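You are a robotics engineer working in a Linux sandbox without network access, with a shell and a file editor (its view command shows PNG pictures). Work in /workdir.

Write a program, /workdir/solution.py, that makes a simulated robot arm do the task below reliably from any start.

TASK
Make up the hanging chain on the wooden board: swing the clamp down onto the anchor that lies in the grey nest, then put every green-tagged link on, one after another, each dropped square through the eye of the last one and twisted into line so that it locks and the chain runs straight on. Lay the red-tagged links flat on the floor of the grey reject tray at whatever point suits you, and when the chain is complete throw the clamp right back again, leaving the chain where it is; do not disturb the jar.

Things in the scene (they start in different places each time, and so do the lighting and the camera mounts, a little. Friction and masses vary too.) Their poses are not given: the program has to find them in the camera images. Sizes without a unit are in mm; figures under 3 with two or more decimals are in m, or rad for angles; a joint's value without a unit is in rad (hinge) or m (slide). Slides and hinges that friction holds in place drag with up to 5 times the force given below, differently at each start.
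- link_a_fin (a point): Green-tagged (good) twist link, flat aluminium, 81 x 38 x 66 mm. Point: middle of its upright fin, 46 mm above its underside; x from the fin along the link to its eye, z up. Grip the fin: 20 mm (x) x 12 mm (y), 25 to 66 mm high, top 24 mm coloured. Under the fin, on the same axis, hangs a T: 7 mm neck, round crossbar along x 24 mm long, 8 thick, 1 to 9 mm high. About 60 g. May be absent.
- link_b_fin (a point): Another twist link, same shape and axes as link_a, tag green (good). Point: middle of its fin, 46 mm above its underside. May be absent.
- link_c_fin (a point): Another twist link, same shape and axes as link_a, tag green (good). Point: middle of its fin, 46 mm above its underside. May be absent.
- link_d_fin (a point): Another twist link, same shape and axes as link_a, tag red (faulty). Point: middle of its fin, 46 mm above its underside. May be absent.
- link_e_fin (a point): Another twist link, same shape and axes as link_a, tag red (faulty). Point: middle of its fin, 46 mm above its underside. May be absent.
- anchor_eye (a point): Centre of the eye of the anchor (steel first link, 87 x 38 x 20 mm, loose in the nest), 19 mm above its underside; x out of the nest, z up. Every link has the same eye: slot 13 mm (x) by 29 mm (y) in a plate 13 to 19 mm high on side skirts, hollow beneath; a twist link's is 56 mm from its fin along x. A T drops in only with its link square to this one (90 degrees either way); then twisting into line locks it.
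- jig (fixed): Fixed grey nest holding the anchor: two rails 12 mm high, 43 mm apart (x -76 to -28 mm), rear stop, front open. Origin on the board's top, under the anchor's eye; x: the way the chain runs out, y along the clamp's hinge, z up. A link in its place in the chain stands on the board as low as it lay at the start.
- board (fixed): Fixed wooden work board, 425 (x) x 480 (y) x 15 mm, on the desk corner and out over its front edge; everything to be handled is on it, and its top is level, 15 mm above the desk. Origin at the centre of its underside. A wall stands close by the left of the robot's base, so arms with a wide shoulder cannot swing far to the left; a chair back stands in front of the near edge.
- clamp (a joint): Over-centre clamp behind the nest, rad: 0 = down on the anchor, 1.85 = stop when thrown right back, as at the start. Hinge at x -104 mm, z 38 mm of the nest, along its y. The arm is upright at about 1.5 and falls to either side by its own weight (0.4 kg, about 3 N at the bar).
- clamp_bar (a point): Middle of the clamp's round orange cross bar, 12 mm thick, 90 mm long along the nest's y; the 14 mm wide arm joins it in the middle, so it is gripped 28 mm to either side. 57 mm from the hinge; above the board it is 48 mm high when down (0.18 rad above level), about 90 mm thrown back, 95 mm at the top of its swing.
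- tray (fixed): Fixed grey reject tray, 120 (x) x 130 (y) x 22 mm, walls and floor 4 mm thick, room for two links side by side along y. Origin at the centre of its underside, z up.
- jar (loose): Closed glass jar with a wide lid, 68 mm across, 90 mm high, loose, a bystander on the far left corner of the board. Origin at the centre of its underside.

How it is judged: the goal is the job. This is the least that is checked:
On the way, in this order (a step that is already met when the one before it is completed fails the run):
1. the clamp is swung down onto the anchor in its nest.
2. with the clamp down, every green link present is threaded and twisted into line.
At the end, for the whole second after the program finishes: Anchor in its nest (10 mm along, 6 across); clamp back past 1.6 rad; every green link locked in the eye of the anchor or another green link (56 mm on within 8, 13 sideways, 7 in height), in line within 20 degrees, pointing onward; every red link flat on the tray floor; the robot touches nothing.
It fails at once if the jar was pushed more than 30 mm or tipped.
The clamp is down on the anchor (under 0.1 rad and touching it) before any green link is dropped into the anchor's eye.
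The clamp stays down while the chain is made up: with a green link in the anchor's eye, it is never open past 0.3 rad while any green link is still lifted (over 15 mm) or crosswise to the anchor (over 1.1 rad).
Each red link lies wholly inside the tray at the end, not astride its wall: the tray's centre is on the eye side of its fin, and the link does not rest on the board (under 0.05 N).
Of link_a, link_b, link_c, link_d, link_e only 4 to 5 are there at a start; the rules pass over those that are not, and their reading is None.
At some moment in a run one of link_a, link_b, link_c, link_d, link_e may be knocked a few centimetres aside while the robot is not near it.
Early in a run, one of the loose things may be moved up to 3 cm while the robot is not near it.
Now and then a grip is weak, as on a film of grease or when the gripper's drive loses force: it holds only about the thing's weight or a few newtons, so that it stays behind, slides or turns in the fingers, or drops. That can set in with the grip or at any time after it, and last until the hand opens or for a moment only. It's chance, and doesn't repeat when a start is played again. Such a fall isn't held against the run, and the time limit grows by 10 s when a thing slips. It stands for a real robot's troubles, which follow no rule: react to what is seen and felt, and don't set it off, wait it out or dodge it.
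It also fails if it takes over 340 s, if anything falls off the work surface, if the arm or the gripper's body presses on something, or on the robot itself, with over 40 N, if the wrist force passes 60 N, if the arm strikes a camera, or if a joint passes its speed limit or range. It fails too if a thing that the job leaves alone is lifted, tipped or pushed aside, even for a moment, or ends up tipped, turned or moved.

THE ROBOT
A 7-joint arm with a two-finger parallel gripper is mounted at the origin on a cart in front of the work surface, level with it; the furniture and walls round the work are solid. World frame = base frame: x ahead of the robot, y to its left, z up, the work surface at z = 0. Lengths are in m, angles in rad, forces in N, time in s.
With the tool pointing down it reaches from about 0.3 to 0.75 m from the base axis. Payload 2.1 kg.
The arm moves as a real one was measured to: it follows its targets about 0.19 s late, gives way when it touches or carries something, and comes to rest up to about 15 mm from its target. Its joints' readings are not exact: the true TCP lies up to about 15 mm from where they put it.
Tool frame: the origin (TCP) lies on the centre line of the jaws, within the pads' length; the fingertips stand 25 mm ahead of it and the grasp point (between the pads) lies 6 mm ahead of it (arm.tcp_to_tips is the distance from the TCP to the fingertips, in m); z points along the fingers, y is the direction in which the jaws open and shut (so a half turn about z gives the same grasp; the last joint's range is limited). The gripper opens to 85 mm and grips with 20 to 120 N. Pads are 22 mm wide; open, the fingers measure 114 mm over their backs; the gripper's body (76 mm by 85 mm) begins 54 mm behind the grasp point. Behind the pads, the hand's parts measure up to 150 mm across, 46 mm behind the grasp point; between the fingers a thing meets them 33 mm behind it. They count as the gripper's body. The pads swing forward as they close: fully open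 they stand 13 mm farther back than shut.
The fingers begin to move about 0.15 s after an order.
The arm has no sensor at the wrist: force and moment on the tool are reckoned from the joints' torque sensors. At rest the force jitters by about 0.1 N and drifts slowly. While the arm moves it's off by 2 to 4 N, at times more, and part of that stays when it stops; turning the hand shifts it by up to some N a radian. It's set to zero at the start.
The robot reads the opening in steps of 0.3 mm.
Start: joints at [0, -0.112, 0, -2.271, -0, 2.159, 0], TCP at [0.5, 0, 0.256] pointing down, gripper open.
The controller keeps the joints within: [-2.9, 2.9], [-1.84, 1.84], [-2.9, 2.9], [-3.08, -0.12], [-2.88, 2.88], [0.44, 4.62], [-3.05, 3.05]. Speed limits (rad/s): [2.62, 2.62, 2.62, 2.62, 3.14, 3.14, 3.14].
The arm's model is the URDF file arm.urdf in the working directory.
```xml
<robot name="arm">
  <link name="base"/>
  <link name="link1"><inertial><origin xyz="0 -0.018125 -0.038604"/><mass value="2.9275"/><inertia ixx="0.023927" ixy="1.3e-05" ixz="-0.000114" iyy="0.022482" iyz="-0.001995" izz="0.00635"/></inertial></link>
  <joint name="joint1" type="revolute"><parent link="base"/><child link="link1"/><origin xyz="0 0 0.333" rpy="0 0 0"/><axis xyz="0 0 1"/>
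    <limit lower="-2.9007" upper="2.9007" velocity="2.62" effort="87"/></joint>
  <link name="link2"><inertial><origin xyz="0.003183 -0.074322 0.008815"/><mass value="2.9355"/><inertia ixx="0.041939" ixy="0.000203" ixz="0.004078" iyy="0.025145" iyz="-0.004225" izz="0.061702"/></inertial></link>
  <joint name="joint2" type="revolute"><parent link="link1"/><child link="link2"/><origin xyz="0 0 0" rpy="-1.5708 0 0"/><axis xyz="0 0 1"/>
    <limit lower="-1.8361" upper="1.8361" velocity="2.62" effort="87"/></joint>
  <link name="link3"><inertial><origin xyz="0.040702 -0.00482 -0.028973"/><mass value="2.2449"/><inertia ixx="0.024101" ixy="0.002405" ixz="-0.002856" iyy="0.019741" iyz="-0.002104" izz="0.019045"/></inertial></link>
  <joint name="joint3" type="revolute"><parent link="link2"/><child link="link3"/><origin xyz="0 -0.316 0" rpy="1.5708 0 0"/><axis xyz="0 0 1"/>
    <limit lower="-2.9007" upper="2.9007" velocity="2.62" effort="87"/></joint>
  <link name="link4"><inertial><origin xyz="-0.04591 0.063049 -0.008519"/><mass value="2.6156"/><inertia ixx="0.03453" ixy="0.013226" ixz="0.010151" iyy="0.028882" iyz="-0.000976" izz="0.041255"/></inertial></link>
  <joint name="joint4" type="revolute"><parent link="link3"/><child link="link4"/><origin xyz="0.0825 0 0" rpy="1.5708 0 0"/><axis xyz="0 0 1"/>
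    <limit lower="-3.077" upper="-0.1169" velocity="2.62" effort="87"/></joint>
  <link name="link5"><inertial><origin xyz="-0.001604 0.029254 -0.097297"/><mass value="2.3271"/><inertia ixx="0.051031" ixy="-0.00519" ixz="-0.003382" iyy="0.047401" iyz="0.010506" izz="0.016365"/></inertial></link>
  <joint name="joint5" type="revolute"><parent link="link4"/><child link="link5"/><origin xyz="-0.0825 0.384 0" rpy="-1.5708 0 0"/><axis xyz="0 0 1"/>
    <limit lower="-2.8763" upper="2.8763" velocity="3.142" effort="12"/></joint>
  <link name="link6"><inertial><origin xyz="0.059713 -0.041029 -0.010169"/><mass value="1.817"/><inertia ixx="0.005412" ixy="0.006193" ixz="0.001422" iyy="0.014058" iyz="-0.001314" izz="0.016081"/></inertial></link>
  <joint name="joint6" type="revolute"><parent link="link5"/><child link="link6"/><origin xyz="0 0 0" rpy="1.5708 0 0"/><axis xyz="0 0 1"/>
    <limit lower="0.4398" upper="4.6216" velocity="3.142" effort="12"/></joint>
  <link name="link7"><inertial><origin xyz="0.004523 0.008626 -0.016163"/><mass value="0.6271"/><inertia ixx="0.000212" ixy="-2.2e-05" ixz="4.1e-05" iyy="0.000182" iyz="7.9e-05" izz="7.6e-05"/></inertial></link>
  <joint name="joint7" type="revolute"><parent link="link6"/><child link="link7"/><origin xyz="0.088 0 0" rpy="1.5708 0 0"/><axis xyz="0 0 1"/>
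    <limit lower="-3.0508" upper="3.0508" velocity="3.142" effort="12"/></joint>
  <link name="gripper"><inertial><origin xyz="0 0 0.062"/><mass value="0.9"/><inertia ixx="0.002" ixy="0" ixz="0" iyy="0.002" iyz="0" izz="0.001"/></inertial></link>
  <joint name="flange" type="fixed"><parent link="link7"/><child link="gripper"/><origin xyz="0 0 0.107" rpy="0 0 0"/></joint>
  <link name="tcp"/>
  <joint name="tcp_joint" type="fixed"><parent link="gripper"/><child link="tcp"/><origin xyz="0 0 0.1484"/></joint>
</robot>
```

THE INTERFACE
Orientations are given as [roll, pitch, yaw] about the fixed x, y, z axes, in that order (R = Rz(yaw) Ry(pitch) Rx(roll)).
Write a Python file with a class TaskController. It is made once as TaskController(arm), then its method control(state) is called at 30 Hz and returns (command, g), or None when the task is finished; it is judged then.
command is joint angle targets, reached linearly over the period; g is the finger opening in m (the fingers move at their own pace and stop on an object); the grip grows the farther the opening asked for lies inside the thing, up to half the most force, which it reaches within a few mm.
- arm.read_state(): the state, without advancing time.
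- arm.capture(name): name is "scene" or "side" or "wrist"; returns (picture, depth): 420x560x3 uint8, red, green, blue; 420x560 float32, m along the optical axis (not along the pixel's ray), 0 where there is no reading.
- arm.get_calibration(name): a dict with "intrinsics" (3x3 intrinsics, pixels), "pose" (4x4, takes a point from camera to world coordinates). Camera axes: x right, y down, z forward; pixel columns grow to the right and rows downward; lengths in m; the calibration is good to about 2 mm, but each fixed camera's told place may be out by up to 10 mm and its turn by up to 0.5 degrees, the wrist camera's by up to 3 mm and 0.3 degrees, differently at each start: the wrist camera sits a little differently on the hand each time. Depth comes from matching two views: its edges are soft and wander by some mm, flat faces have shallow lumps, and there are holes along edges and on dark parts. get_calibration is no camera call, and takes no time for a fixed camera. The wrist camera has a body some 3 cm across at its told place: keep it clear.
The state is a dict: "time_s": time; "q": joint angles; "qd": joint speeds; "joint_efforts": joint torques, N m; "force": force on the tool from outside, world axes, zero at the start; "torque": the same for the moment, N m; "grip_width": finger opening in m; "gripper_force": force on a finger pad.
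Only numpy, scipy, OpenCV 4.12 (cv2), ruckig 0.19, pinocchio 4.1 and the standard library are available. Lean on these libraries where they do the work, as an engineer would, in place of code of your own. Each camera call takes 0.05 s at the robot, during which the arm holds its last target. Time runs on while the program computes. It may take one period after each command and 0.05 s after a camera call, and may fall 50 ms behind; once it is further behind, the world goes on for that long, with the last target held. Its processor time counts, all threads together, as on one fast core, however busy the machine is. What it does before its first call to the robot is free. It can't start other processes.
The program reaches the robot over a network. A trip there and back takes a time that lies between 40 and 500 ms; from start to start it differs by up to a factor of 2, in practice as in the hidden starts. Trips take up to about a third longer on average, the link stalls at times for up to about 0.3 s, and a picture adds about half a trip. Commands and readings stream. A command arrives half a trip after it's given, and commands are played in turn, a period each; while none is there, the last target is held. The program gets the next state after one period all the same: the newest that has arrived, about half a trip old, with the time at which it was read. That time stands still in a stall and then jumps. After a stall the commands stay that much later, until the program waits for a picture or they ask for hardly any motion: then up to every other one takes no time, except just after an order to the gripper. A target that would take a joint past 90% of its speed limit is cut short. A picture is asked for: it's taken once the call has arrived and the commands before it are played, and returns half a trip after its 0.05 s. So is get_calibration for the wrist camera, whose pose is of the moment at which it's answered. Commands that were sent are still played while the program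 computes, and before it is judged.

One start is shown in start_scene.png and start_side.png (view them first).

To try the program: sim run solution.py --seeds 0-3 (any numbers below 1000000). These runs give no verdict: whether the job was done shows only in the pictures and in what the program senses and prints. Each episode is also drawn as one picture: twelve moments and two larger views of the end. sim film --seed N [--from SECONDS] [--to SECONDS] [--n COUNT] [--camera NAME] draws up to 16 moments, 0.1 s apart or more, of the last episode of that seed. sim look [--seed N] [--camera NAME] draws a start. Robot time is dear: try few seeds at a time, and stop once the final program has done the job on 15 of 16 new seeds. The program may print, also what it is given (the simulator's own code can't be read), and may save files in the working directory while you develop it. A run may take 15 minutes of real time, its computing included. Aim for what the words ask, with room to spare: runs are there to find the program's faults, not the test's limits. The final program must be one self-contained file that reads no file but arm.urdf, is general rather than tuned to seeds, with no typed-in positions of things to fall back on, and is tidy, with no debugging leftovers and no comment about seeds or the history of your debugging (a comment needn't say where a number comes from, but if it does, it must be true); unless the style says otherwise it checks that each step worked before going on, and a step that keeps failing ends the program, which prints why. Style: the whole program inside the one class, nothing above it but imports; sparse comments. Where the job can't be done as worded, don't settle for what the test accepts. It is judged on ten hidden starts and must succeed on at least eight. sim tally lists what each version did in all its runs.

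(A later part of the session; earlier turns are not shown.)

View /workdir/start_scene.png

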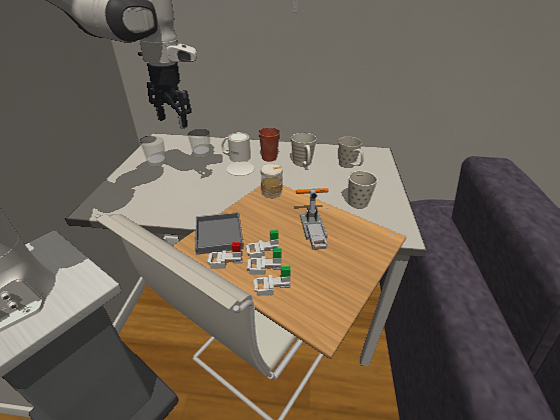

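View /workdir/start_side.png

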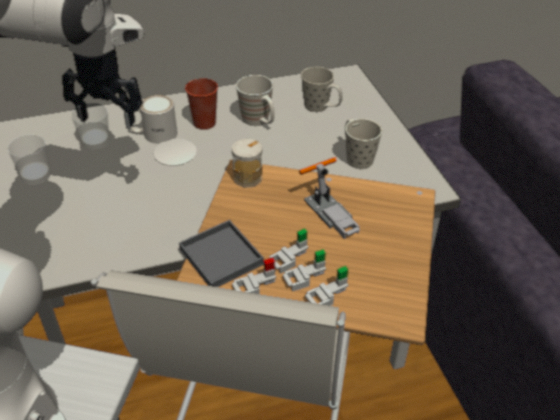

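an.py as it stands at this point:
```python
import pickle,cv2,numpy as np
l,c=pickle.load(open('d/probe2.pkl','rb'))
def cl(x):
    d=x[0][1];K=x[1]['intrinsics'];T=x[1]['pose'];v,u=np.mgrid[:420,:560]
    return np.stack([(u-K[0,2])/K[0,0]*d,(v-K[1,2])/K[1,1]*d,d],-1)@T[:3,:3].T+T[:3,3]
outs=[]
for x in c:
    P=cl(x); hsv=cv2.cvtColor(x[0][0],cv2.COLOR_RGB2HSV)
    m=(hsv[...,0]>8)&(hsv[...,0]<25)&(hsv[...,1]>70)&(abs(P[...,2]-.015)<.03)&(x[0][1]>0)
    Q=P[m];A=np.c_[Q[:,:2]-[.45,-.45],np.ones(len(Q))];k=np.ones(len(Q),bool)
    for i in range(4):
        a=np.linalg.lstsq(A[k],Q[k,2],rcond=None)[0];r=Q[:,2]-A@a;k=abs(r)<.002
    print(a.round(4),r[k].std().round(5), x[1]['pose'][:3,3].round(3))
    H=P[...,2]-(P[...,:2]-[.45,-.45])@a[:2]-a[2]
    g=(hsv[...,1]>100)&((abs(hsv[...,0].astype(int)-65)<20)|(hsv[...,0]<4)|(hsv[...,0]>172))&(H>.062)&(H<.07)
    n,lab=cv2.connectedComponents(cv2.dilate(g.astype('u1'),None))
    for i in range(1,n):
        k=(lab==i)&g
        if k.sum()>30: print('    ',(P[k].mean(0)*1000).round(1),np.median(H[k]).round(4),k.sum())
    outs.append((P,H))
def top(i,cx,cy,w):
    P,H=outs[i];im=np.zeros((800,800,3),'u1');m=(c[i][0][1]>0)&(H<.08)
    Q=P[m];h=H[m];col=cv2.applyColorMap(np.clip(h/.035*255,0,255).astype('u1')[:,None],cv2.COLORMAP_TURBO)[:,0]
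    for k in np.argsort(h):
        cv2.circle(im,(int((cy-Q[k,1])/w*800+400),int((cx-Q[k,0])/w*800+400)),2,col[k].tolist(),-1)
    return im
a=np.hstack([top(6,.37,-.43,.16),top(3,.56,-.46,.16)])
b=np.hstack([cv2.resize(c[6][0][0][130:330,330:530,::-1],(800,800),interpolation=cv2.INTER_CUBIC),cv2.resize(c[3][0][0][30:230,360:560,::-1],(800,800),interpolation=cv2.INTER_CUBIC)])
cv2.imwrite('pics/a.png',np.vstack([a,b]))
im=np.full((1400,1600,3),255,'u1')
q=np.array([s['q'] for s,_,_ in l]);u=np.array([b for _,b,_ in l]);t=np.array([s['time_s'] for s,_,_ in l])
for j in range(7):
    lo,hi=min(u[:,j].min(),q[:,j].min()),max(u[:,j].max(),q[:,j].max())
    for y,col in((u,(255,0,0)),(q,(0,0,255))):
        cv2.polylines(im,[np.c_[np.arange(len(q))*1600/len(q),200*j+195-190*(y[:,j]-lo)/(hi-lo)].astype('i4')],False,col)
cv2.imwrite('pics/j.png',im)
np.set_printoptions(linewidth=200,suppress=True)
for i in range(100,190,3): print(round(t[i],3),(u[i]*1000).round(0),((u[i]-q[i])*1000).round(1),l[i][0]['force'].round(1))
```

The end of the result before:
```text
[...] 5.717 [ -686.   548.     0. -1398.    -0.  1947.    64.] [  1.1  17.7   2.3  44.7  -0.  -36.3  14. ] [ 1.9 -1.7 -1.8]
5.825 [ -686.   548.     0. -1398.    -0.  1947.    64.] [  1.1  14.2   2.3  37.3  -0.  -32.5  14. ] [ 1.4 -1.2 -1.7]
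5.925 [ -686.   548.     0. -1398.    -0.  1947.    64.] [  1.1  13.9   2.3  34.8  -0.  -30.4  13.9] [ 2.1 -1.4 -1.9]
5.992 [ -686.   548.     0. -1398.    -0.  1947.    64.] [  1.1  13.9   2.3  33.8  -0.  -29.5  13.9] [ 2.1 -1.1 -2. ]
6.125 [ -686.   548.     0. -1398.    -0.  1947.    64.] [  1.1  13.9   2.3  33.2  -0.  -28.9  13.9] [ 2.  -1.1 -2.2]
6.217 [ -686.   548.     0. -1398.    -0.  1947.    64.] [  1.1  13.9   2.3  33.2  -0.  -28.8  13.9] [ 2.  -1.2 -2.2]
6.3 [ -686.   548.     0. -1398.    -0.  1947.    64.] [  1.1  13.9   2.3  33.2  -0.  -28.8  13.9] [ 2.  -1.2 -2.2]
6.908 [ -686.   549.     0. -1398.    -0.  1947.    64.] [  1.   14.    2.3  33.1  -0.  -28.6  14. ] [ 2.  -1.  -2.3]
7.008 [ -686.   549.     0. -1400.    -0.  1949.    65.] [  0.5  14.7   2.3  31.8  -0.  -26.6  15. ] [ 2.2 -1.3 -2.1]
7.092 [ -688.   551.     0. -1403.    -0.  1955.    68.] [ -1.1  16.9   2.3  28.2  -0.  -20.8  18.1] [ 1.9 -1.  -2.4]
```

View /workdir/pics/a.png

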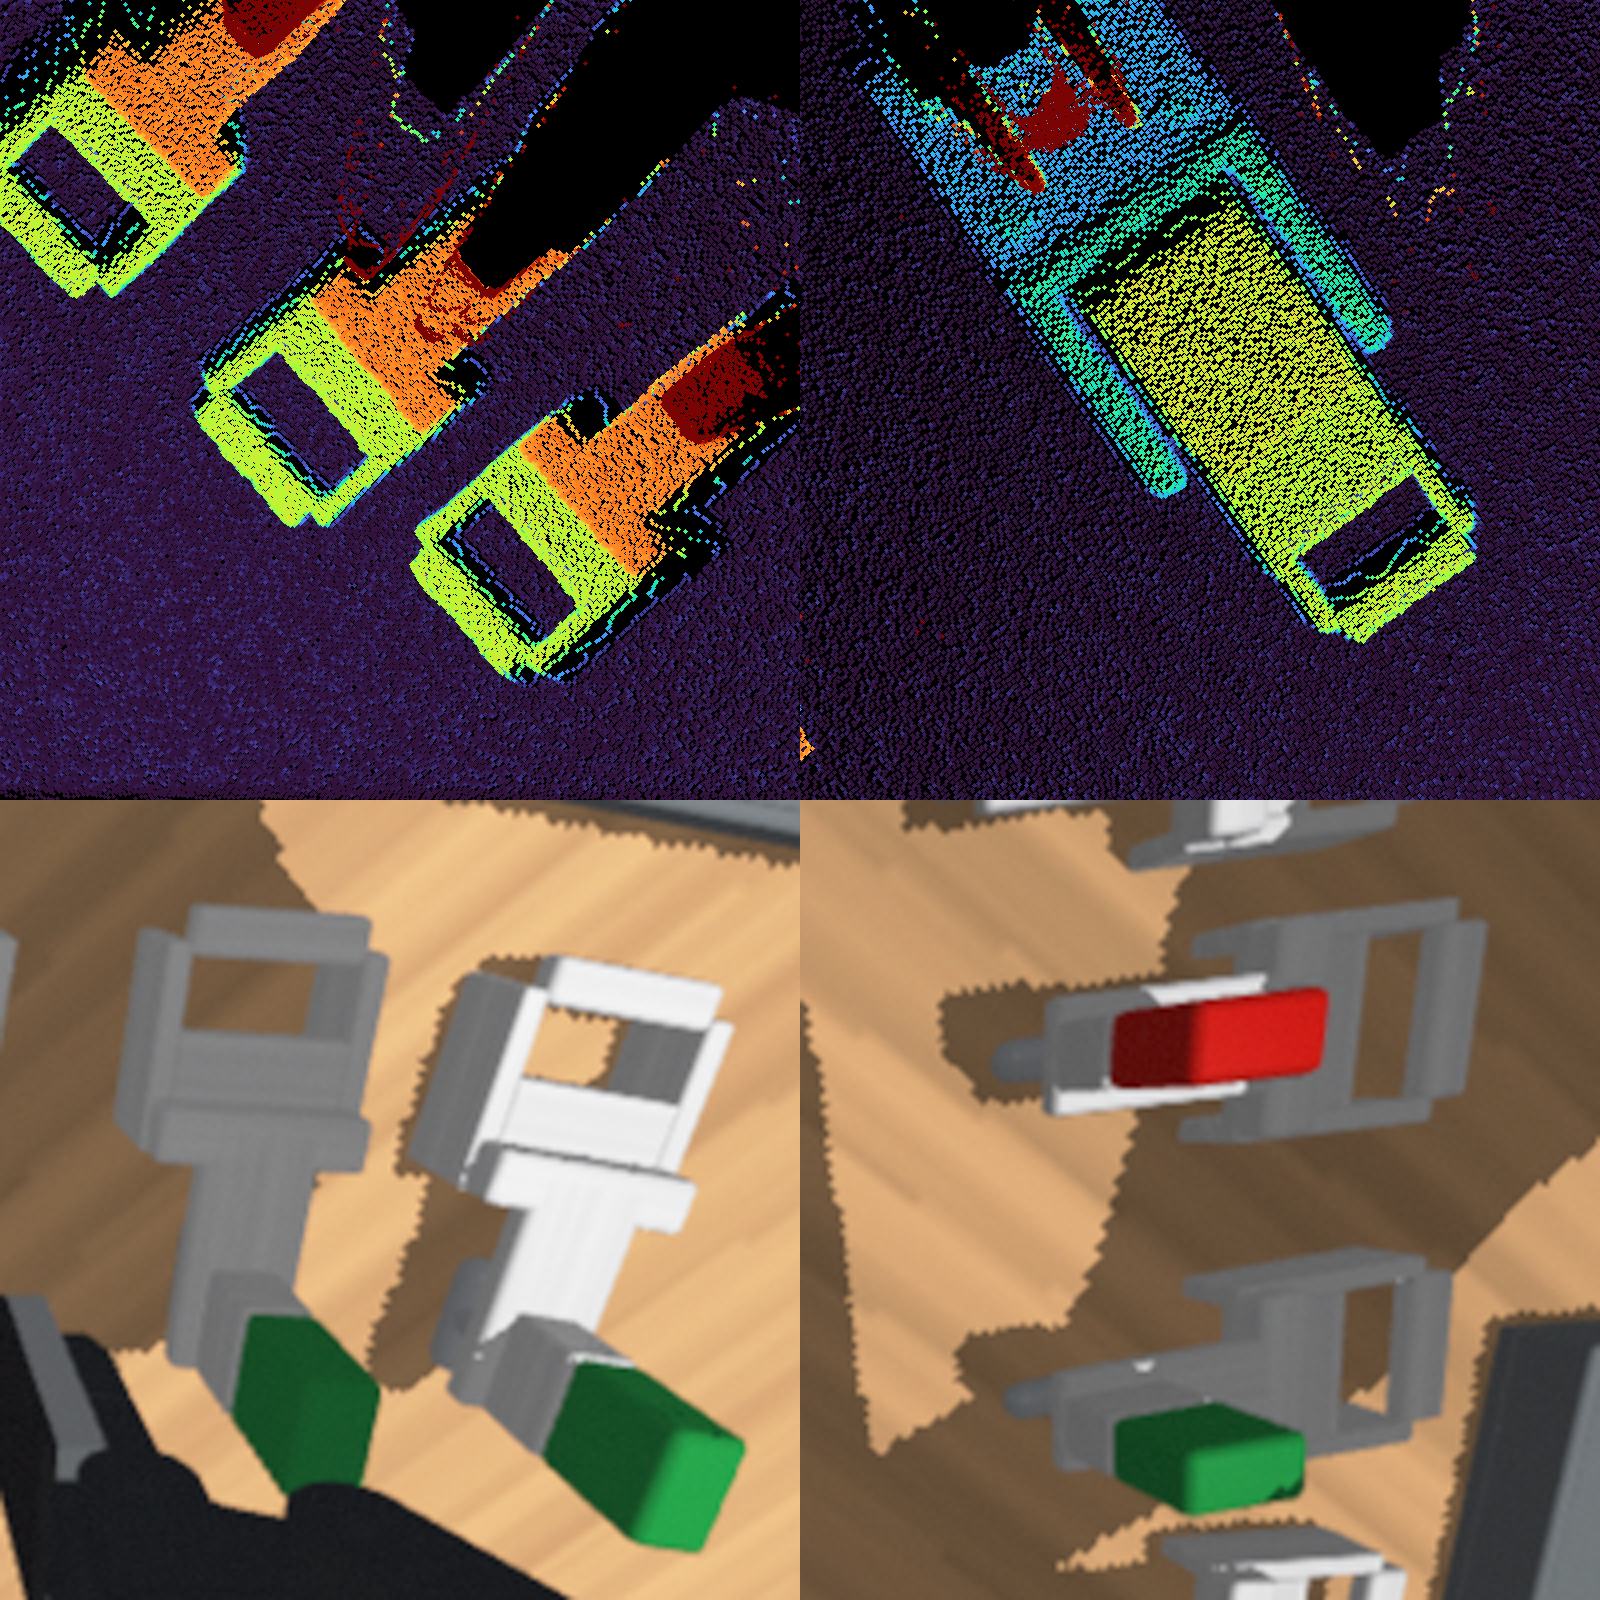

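```bash
cd /workdir; cat > idn.py <<'E'
import pickle,numpy as np,pinocchio as pin
from scipy.signal import savgol_filter
np.set_printoptions(linewidth=200,suppress=True,precision=3)
l,c=pickle.load(open('d/probe2.pkl','rb'))
m=pin.buildModelFromUrdf('arm.urdf');d=m.createData()
q=np.array([s['q'] for s,_,_ in l]);qd=np.array([s['qd'] for s,_,_ in l]);u=np.array([b for _,b,_ in l]);t=np.array([s['time_s'] for s,_,_ in l]);ef=np.array([s['joint_efforts'] for s,_,_ in l])
idx=list(np.cumsum([105,75,75,90,90,60])-1)+list(494+30*np.arange(1,12))
for fr in('gripper','tcp'):
  for kx in(400,750):
    print(fr,kx)
    for i in idx:
        J=pin.computeFrameJacobian(m,d,q[i],m.getFrameId(fr),pin.LOCAL_WORLD_ALIGNED)
        K=np.diag([40,30,50,25,35,25,10])+J.T@np.diag([kx]*3+[15]*3)@J
        print(K@(u[i]-q[i]), (ef[i-4:i+1].mean(0)-pin.computeGeneralizedGravity(m,d,q[i])) if kx==400 else (q[i]-q[i-29])*1000)
E
python3 idn.py
```

```text
gripper 400
[-0.784 -0.323 -0.011  1.541  0.09  -0.594  0.301] [-1.445 -1.073 -0.692  1.168 -0.181 -1.26   0.18 ]
[ 0.473 -0.307  0.472  1.573  0.133 -0.594  0.302] [ 0.288 -1.627  0.399  1.838  0.127 -1.07   0.217]
[-0.97  -0.757 -0.513  0.376  0.077  0.896  0.296] [-0.864  0.559 -0.371 -1.376 -0.013 -0.097  0.158]
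[-0.593 -0.745 -0.209  0.365 -0.111  0.884 -0.329] [-0.051 -1.613  0.439  1.482  0.136  1.496 -0.219]
[-1.044 -2.489 -0.647  0.009  0.126  0.893  0.298] [-1.209 -2.51  -0.82  -1.486 -0.054 -0.182  0.107]
[-1.025 -0.542 -0.629  0.285  0.144  0.886  0.295] [-1.381 -0.03  -1.006 -0.957 -0.044  0.183  0.205]
[-0.793 -0.504 -0.452  0.436  0.141  0.885  0.296] [-1.346  0.076 -1.007 -0.825 -0.107  0.199  0.207]
[-0.561 -0.47  -0.274  0.591  0.139  0.888  0.296] [-1.205  0.103 -0.941 -0.679 -0.101  0.177  0.188]
[-0.332 -0.434 -0.099  0.744  0.137  0.888  0.297] [-1.057  0.096 -0.838 -0.515 -0.139  0.19   0.21 ]
[-0.099 -0.398  0.08   0.898  0.134  0.889  0.296] [-0.876  0.128 -0.713 -0.329 -0.141  0.196  0.189]
[-0.549 -0.463 -0.263  0.583  0.128  0.879  0.272] [-1.327 -0.01  -1.045 -0.616 -0.149  0.192  0.201]
[-1.    -0.529 -0.607  0.27   0.122  0.87   0.247] [-1.713 -0.036 -1.336 -0.965 -0.137  0.177  0.129]
[-1.105 -0.594 -0.681 -0.041  0.102  0.86   0.196] [-1.947  0.231 -1.567 -1.521 -0.211  0.118  0.098]
[-1.088 -0.913 -0.661 -0.028  0.076  0.889  0.135] [-1.477 -0.249 -1.063 -1.755 -0.164 -0.055 -0.   ]
[-0.674 -1.254 -0.347 -0.024  0.082  0.891  0.157] [-0.723 -0.713 -0.392 -1.513 -0.084  0.037  0.03 ]
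[-0.265 -1.584 -0.036 -0.032  0.087  0.893  0.18 ] [-0.795 -1.005 -0.593 -1.436 -0.165  0.104  0.079]
[ 0.148 -1.927  0.278 -0.02   0.092  0.896  0.203] [-0.596 -1.529 -0.487 -1.259 -0.174  0.18   0.105]
gripper 750
[-0.969 -1.003 -0.196  2.5    0.076 -0.33   0.301] [-13.691  18.424   0.006  24.386  -0.001  -7.482  10.421]
[ 0.992 -1.068  0.899  2.35   0.18  -0.357  0.302] [  1.841  85.28   -0.001 129.642  -0.005 -47.292   2.147]
[-1.482 -1.075 -0.936  0.632  0.042  0.96   0.296] [-3.955 11.301 -0.001 -1.699 -0.001 14.145 12.769]
[-1.103 -1.056 -0.631  0.615 -0.146  0.946 -0.329] [ -0.011  -0.001   0.004  -0.007  -0.009   0.003 -84.53 ]
[-1.559 -3.691 -1.147  0.34   0.109  0.88   0.298] [ -4.418 -23.817  -0.007 -36.104  -0.003  13.202  74.806]
[-1.525 -0.706 -1.118  0.437  0.134  0.923  0.295] [-0.002 16.159 -0.009 -2.273 -0.005 17.516  0.006]
[-1.139 -0.681 -0.79   0.664  0.135  0.947  0.296] [-0.001  0.004 -0.007 -0.001  0.005  0.12   0.465]
[-0.754 -0.662 -0.463  0.897  0.135  0.976  0.296] [-0.005  0.006 -0.003 -0.001 -0.008  0.03   0.485]
[-0.374 -0.64  -0.141  1.127  0.136  1.001  0.297] [-0.005  0.009  0.002  0.004 -0.007  0.106  0.492]
[ 0.013 -0.618  0.189  1.358  0.136  1.027  0.296] [ 0.003 -0.003 -0.007  0.     0.005  0.095  0.501]
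[-0.744 -0.65  -0.454  0.884  0.125  0.965  0.272] [ 0.01   0.001  0.003 -0.002 -0.011  0.01   0.007]
[-1.504 -0.687 -1.099  0.414  0.113  0.905  0.247] [-0.     0.005  0.007  0.004  0.001 -0.013  0.003]
[-1.697 -0.721 -1.26  -0.054  0.091  0.844  0.196] [-1.772 -0.002  0.007 -0.005  0.002 -0.006  0.   ]
[-1.692 -1.216 -1.253  0.016  0.065  0.876  0.135] [-2.394  0.     0.001 -2.589 -0.     1.557  0.005]
[-0.997 -1.752 -0.663  0.079  0.076  0.881  0.157] [-0.014  0.005  0.004 -3.013 -0.007  2.477 -0.002]
[-0.31  -2.267 -0.08   0.121  0.086  0.884  0.18 ] [ 0.001 -0.005  0.001 -2.891  0.007  2.381  0.003]
[ 0.385 -2.807  0.51   0.194  0.096  0.891  0.203] [-0.01  -0.004  0.001 -3.051  0.     2.499  0.011]
tcp 400
[-0.781 -0.485 -0.009  1.475  0.043 -0.557  0.301] [-1.445 -1.073 -0.692  1.168 -0.181 -1.26   0.18 ]
[ 0.523 -0.463  0.582  1.599  0.261 -0.525  0.302] [ 0.288 -1.627  0.399  1.838  0.127 -1.07   0.217]
[-0.907 -0.983 -0.527  0.826 -0.013  1.213  0.296] [-0.864  0.559 -0.371 -1.376 -0.013 -0.097  0.158]
[-0.529 -0.967 -0.223  0.807 -0.201  1.196 -0.329] [-0.051 -1.613  0.439  1.482  0.136  1.496 -0.219]
[-1.01  -2.404 -0.658  0.282  0.025  0.911  0.298] [-1.209 -2.51  -0.82  -1.486 -0.054 -0.182  0.107]
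[-0.991 -0.787 -0.644  0.828  0.05   1.189  0.295] [-1.381 -0.03  -1.006 -0.957 -0.044  0.183  0.205]
[-0.762 -0.787 -0.453  1.015  0.078  1.225  0.296] [-1.346  0.076 -1.007 -0.825 -0.107  0.199  0.207]
[-0.531 -0.793 -0.262  1.21   0.106  1.268  0.296] [-1.205  0.103 -0.941 -0.679 -0.101  0.177  0.188]
[-0.304 -0.795 -0.074  1.399  0.134  1.306  0.297] [-1.057  0.096 -0.838 -0.515 -0.139  0.19   0.21 ]
[-0.073 -0.797  0.119  1.59   0.161  1.345  0.296] [-0.876  0.128 -0.713 -0.329 -0.141  0.196  0.189]
[-0.519 -0.782 -0.251  1.194  0.095  1.255  0.272] [-1.327 -0.01  -1.045 -0.616 -0.149  0.192  0.201]
[-0.967 -0.768 -0.622  0.803  0.029  1.166  0.247] [-1.713 -0.036 -1.336 -0.965 -0.137  0.177  0.129]
[-1.071 -0.754 -0.703  0.411 -0.01   1.076  0.196] [-1.947  0.231 -1.567 -1.521 -0.211  0.118  0.098]
[-1.053 -1.046 -0.685  0.415 -0.038  1.082  0.135] [-1.477 -0.249 -1.063 -1.755 -0.164 -0.055 -0.   ]
[-0.642 -1.35  -0.345  0.39   0.024  1.047  0.157] [-0.723 -0.713 -0.392 -1.513 -0.084  0.037  0.03 ]
[-0.236 -1.641 -0.01   0.352  0.084  1.011  0.18 ] [-0.795 -1.005 -0.593 -1.436 -0.165  0.104  0.079]
[ 0.174 -1.949  0.33   0.337  0.144  0.979  0.203] [-0.596 -1.529 -0.487 -1.259 -0.174  0.18   0.105]
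tcp 750
[-0.963 -1.307 -0.192  2.377 -0.012 -0.26   0.301] [-13.691  18.424   0.006  24.386  -0.001  -7.482  10.421]
[ 1.086 -1.359  1.105  2.398  0.42  -0.229  0.302] [  1.841  85.28   -0.001 129.642  -0.005 -47.292   2.147]
[-1.363 -1.499 -0.962  1.475 -0.127  1.556  0.296] [-3.955 11.301 -0.001 -1.699 -0.001 14.145 12.769]
[-0.984 -1.473 -0.656  1.445 -0.314  1.532 -0.329] [ -0.011  -0.001   0.004  -0.007  -0.009   0.003 -84.53 ]
[-1.495 -3.532 -1.168  0.852 -0.08   0.913  0.298] [ -4.418 -23.817  -0.007 -36.104  -0.003  13.202  74.806]
[-1.462 -1.165 -1.144  1.457 -0.04   1.492  0.295] [-0.002 16.159 -0.009 -2.273 -0.005 17.516  0.006]
[-1.081 -1.212 -0.793  1.75   0.016  1.585  0.296] [-0.001  0.004 -0.007 -0.001  0.005  0.12   0.465]
[-0.698 -1.267 -0.44   2.057  0.074  1.688  0.296] [-0.005  0.006 -0.003 -0.001 -0.008  0.03   0.485]
[-0.321 -1.316 -0.093  2.355  0.13   1.784  0.297] [-0.005  0.009  0.002  0.004 -0.007  0.106  0.492]
[ 0.062 -1.367  0.261  2.656  0.187  1.882  0.296] [ 0.003 -0.003 -0.007  0.     0.005  0.095  0.501]
[-0.688 -1.248 -0.431  2.031  0.063  1.67   0.272] [ 0.01   0.001  0.003 -0.002 -0.011  0.01   0.007]
[-1.442 -1.135 -1.127  1.413 -0.063  1.46   0.247] [-0.     0.005  0.007  0.004  0.001 -0.013  0.003]
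[-1.633 -1.02  -1.302  0.795 -0.118  1.25   0.196] [-1.772 -0.002  0.007 -0.005  0.002 -0.006  0.   ]
[-1.627 -1.466 -1.296  0.847 -0.148  1.238  0.135] [-2.394  0.     0.001 -2.589 -0.     1.557  0.005]
[-0.937 -1.931 -0.659  0.855 -0.033  1.174  0.157] [-0.014  0.005  0.004 -3.013 -0.007  2.477 -0.002]
[-0.255 -2.373 -0.031  0.84   0.08   1.105  0.18 ] [ 0.001 -0.005  0.001 -2.891  0.007  2.381  0.003]
[ 0.434 -2.846  0.606  0.863  0.193  1.047  0.203] [-0.01  -0.004  0.001 -3.051  0.     2.499  0.011]
```

```bash
cd /workdir; cat > idn2.py <<'E'
import pickle,numpy as np,pinocchio as pin
from scipy.signal import savgol_filter,lfilter
np.set_printoptions(linewidth=200,suppress=True,precision=3)
l,c=pickle.load(open('d/probe2.pkl','rb'))
m=pin.buildModelFromUrdf('arm.urdf');d=m.createData()
q=np.array([s['q'] for s,_,_ in l]);qd=np.array([s['qd'] for s,_,_ in l]);u=np.array([b for _,b,_ in l]);t=np.array([s['time_s'] for s,_,_ in l])
b=np.r_[0,np.cumsum([105,75,75,90,90,60])]
def rows(k,dl,tf):
    s=slice(b[k],b[k+1]);T=t[s].copy();Q=q[s];V=qd[s];U=u[s];n=len(T)
    t0=np.percentile(T-np.arange(n)/30,70);tu=t0+np.arange(n)/30+dl
    tt=np.arange(t0-1,t0+5,.002);UU=np.array([np.interp(tt,tu,U[:,j]) for j in range(7)]).T
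    if tf>0: a=.002/tf;UU=lfilter([a],[1,a-1],UU-UU[0],axis=0)+UU[0]
    A=[];y=[]
    for i in range(2,n-2):
        if T[i+1]-T[i-1]<.05 or T[i+1]-T[i-1]>.09: continue
        acc=(V[i+1]-V[i-1])/(T[i+1]-T[i-1]);J=pin.computeFrameJacobian(m,d,Q[i],m.getFrameId('gripper'),pin.LOCAL_WORLD_ALIGNED)
        K=np.diag([40,30,50,25,35,25,10])+J.T@np.diag([400]*3+[15]*3)@J
        tau=K@(UU[np.searchsorted(tt,T[i])]-Q[i])-(pin.rnea(m,d,Q[i],V[i],acc).copy()-pin.computeGeneralizedGravity(m,d,Q[i]))
        for j in range(7):
            if abs(V[i,j])>.01:
                r=np.zeros(24);r[j]=V[i,j];r[7]=(J[:3].T@J[:3]@V[i])[j];r[8]=(J[3:].T@J[3:]@V[i])[j];r[9+j+7*(V[i,j]<0)]=1;r[23]=acc[j]
                A.append(r);y.append(tau[j])
    return np.array(A),np.array(y)
for tf in(0,.02,.04,.07):
    dl=[.25]*6;R=[rows(k,dl[k],tf) for k in range(6)]
    x=np.r_[4,6,5,5,3,2,1,37,2,.47,-.32,.47,1.55,0,.89,.3,-1.05,-2.5,-.65,0,0,-.59,-.33,.1]
    for it in range(5):
        for k in range(6):
            ds=np.arange(.1,.5,.005) if it==0 else dl[k]+np.arange(-.02,.021,.004);e=[np.mean(abs((lambda A,y:A@x-y)(*rows(k,z,tf)))) for z in ds];dl[k]=ds[np.argmin(e)];R[k]=rows(k,dl[k],tf)
        A=np.vstack([r[0] for r in R]);y=np.concatenate([r[1] for r in R]);x=np.linalg.lstsq(A,y,rcond=None)[0]
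    print(tf,np.round(dl,3),np.std(A@x-y),np.median(abs(A@x-y)),'\n',x[:9],x[9:16],x[16:])
E
python3 idn2.py
```

```text
0 [0.3   0.29  0.274 0.275 0.285 0.279] 0.10509469972144041 0.0369593811227612 
 [ 4.986  6.305  0.952  5.349  0.     2.343  1.058 33.904  1.909] [ 0.538 -0.234  0.636  1.529 -0.     0.892  0.289] [-1.043 -2.651 -0.748  0.053  0.    -0.604 -0.367 -0.002]
0.02 [0.28  0.271 0.255 0.255 0.265 0.26 ] 0.10334849361991 0.03513331221242777 
 [ 5.203  6.318  0.927  5.389  0.     2.355  1.069 34.085  1.948] [ 0.533 -0.228  0.639  1.532 -0.     0.893  0.288] [-1.041 -2.658 -0.833  0.048  0.    -0.603 -0.367  0.013]
0.04 [0.26  0.251 0.235 0.235 0.245 0.239] 0.10101289311536601 0.03142580516090265 
 [ 5.251  6.288  1.039  5.38   0.     2.339  1.064 33.818  1.948] [ 0.53  -0.223  0.639  1.54  -0.     0.894  0.288] [-1.04  -2.662 -0.889  0.045  0.    -0.602 -0.369  0.033]
0.07 [0.23  0.221 0.209 0.205 0.215 0.213] 0.10043173433034859 0.03745084388840825 
 [ 5.748  6.307  1.321  5.424  0.     2.214  1.016 31.704  1.988] [ 0.526 -0.224  0.651  1.561 -0.     0.895  0.283] [-1.021 -2.651 -1.186  0.04   0.    -0.594 -0.371  0.09 ]
```

```bash
cd /workdir; cat > dims.py <<'E'
import io,contextlib
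with contextlib.redirect_stdout(io.StringIO()): exec(open('an.py').read())
from scipy.optimize import least_squares
from scipy.spatial.transform import Rotation as R
L=np.array([[-10,10,-6,6,22,66],[-10,36,-10,10,21,27],[27,37,-19,19,13,27],[27,62.5,14.5,19,0,19],[27,62.5,-19,-14.5,0,19],[28,49.5,-19,19,13,19],[62.5,69,-15,15,13,19],[-12,12,-4,4,1,9]])
A=np.array([[-74,-6.5,-19,19,0,19.5],[-20,6.5,14.5,19,0,19],[-20,6.5,-19,-14.5,0,19],[6.5,13,-15,15,13,19]])
def sdf(B,p):
    d=abs(p[:,None]-(B[:,::2]+B[:,1::2])/2)-(B[:,1::2]-B[:,::2])/2
    return (np.linalg.norm(np.maximum(d,0),axis=2)+np.minimum(d.max(2),0)).min(1)
def loc(x,p): return (p-[x[0],x[1],0])@R.from_euler('z',x[2]).as_matrix()
def get(i,B,x):
    P,H=outs[i];m=(H>.002)&(c[i][0][1]>0)&(H<.115);p=np.c_[P[m][:,:2],H[m]]*1000;p[:,1]-=.028*p[:,2]
    for g in(7,4,2.5):
        k=sdf(B,loc(x,p))<g;x=least_squares(lambda x:sdf(B,loc(x,p[k])),x,loss='soft_l1',f_scale=.5,x_scale=[1,1,.02]).x
    print(i,x.round(3));return loc(x,p),c[i][0][0][m]
def draw(ps,x0,s):
    p=np.vstack([a for a,_ in ps]);im=np.zeros((1200,900,3),'u1');p=p[(abs(p[:,1])<(50 if s<6 else 24))&(p[:,0]>x0)&(p[:,0]<x0+900/s)]
    col=cv2.applyColorMap(np.clip(p[:,2]/35*255,0,255).astype('u1')[:,None],cv2.COLORMAP_TURBO)[:,0]
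    for v in range(-200,200,10):
        cv2.line(im,(int((v-x0)*s),0),(int((v-x0)*s),1200),(70,70,70));cv2.putText(im,str(v),(int((v-x0)*s),12),0,.4,(255,255,255))
        if abs(v*s)<290:cv2.line(im,(0,int(300-v*s)),(900,int(300-v*s)),(70,70,70))
        if 0<=v*s<600:cv2.line(im,(0,int(1190-v*s)),(900,int(1190-v*s)),(70,70,70))
    for k in np.argsort(p[:,2]):
        for y in(300-p[k,1]*s,1190-p[k,2]*s):cv2.circle(im,(int((p[k,0]-x0)*s),int(y)),1,col[k].tolist(),-1)
    return im
a=draw([get(i,L,np.array(x)) for x in([448,-406,2.4],[490,-373,2.2]) for i in(0,1,3,4,6)],-25,8.5)
b=draw([get(i,A,np.array([520,-484,-2.5])) for i in(1,2,3)],-160,4.9)
cv2.imwrite('pics/a.png',np.hstack([a,b]))
for x in c[:4]:
    hsv=cv2.cvtColor(x[0][0],cv2.COLOR_RGB2HSV)
print([cv2.cvtColor(c[1][0][0],cv2.COLOR_RGB2HSV)[v,u] for u,v in[(400,225),(385,280),(150,200),(230,150),(520,140),(185,72),(125,82),(325,92)]])
E
python3 dims.py
```

View /workdir/pics/a.png

```text
0 [ 449.291 -409.428    2.331]
1 [ 448.312 -407.385    2.328]
3 [ 448.092 -402.716    2.324]
4 [ 449.447 -406.856    2.409]
6 [ 449.88  -406.017    2.418]
0 [ 492.237 -376.306    2.208]
1 [ 492.244 -373.785    2.215]
3 [ 491.657 -369.026    2.296]
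4 [ 492.676 -373.1      2.223]
6 [ 492.859 -372.379    2.222]
1 [ 532.631 -499.904   -2.449]
2 [ 533.378 -498.19    -2.431]
3 [ 531.534 -495.259   -2.442]
[array([ 14, 255, 190], dtype=uint8), array([ 15, 255, 227], dtype=uint8), array([ 15, 117, 201], dtype=uint8), array([ 15, 117,  98], dtype=uint8), array([ 18, 122, 100], dtype=uint8), array([  1, 217, 202], dtype=uint8), array([ 68, 193, 136], dtype=uint8), array([ 68, 184,  75], dtype=uint8)]
```

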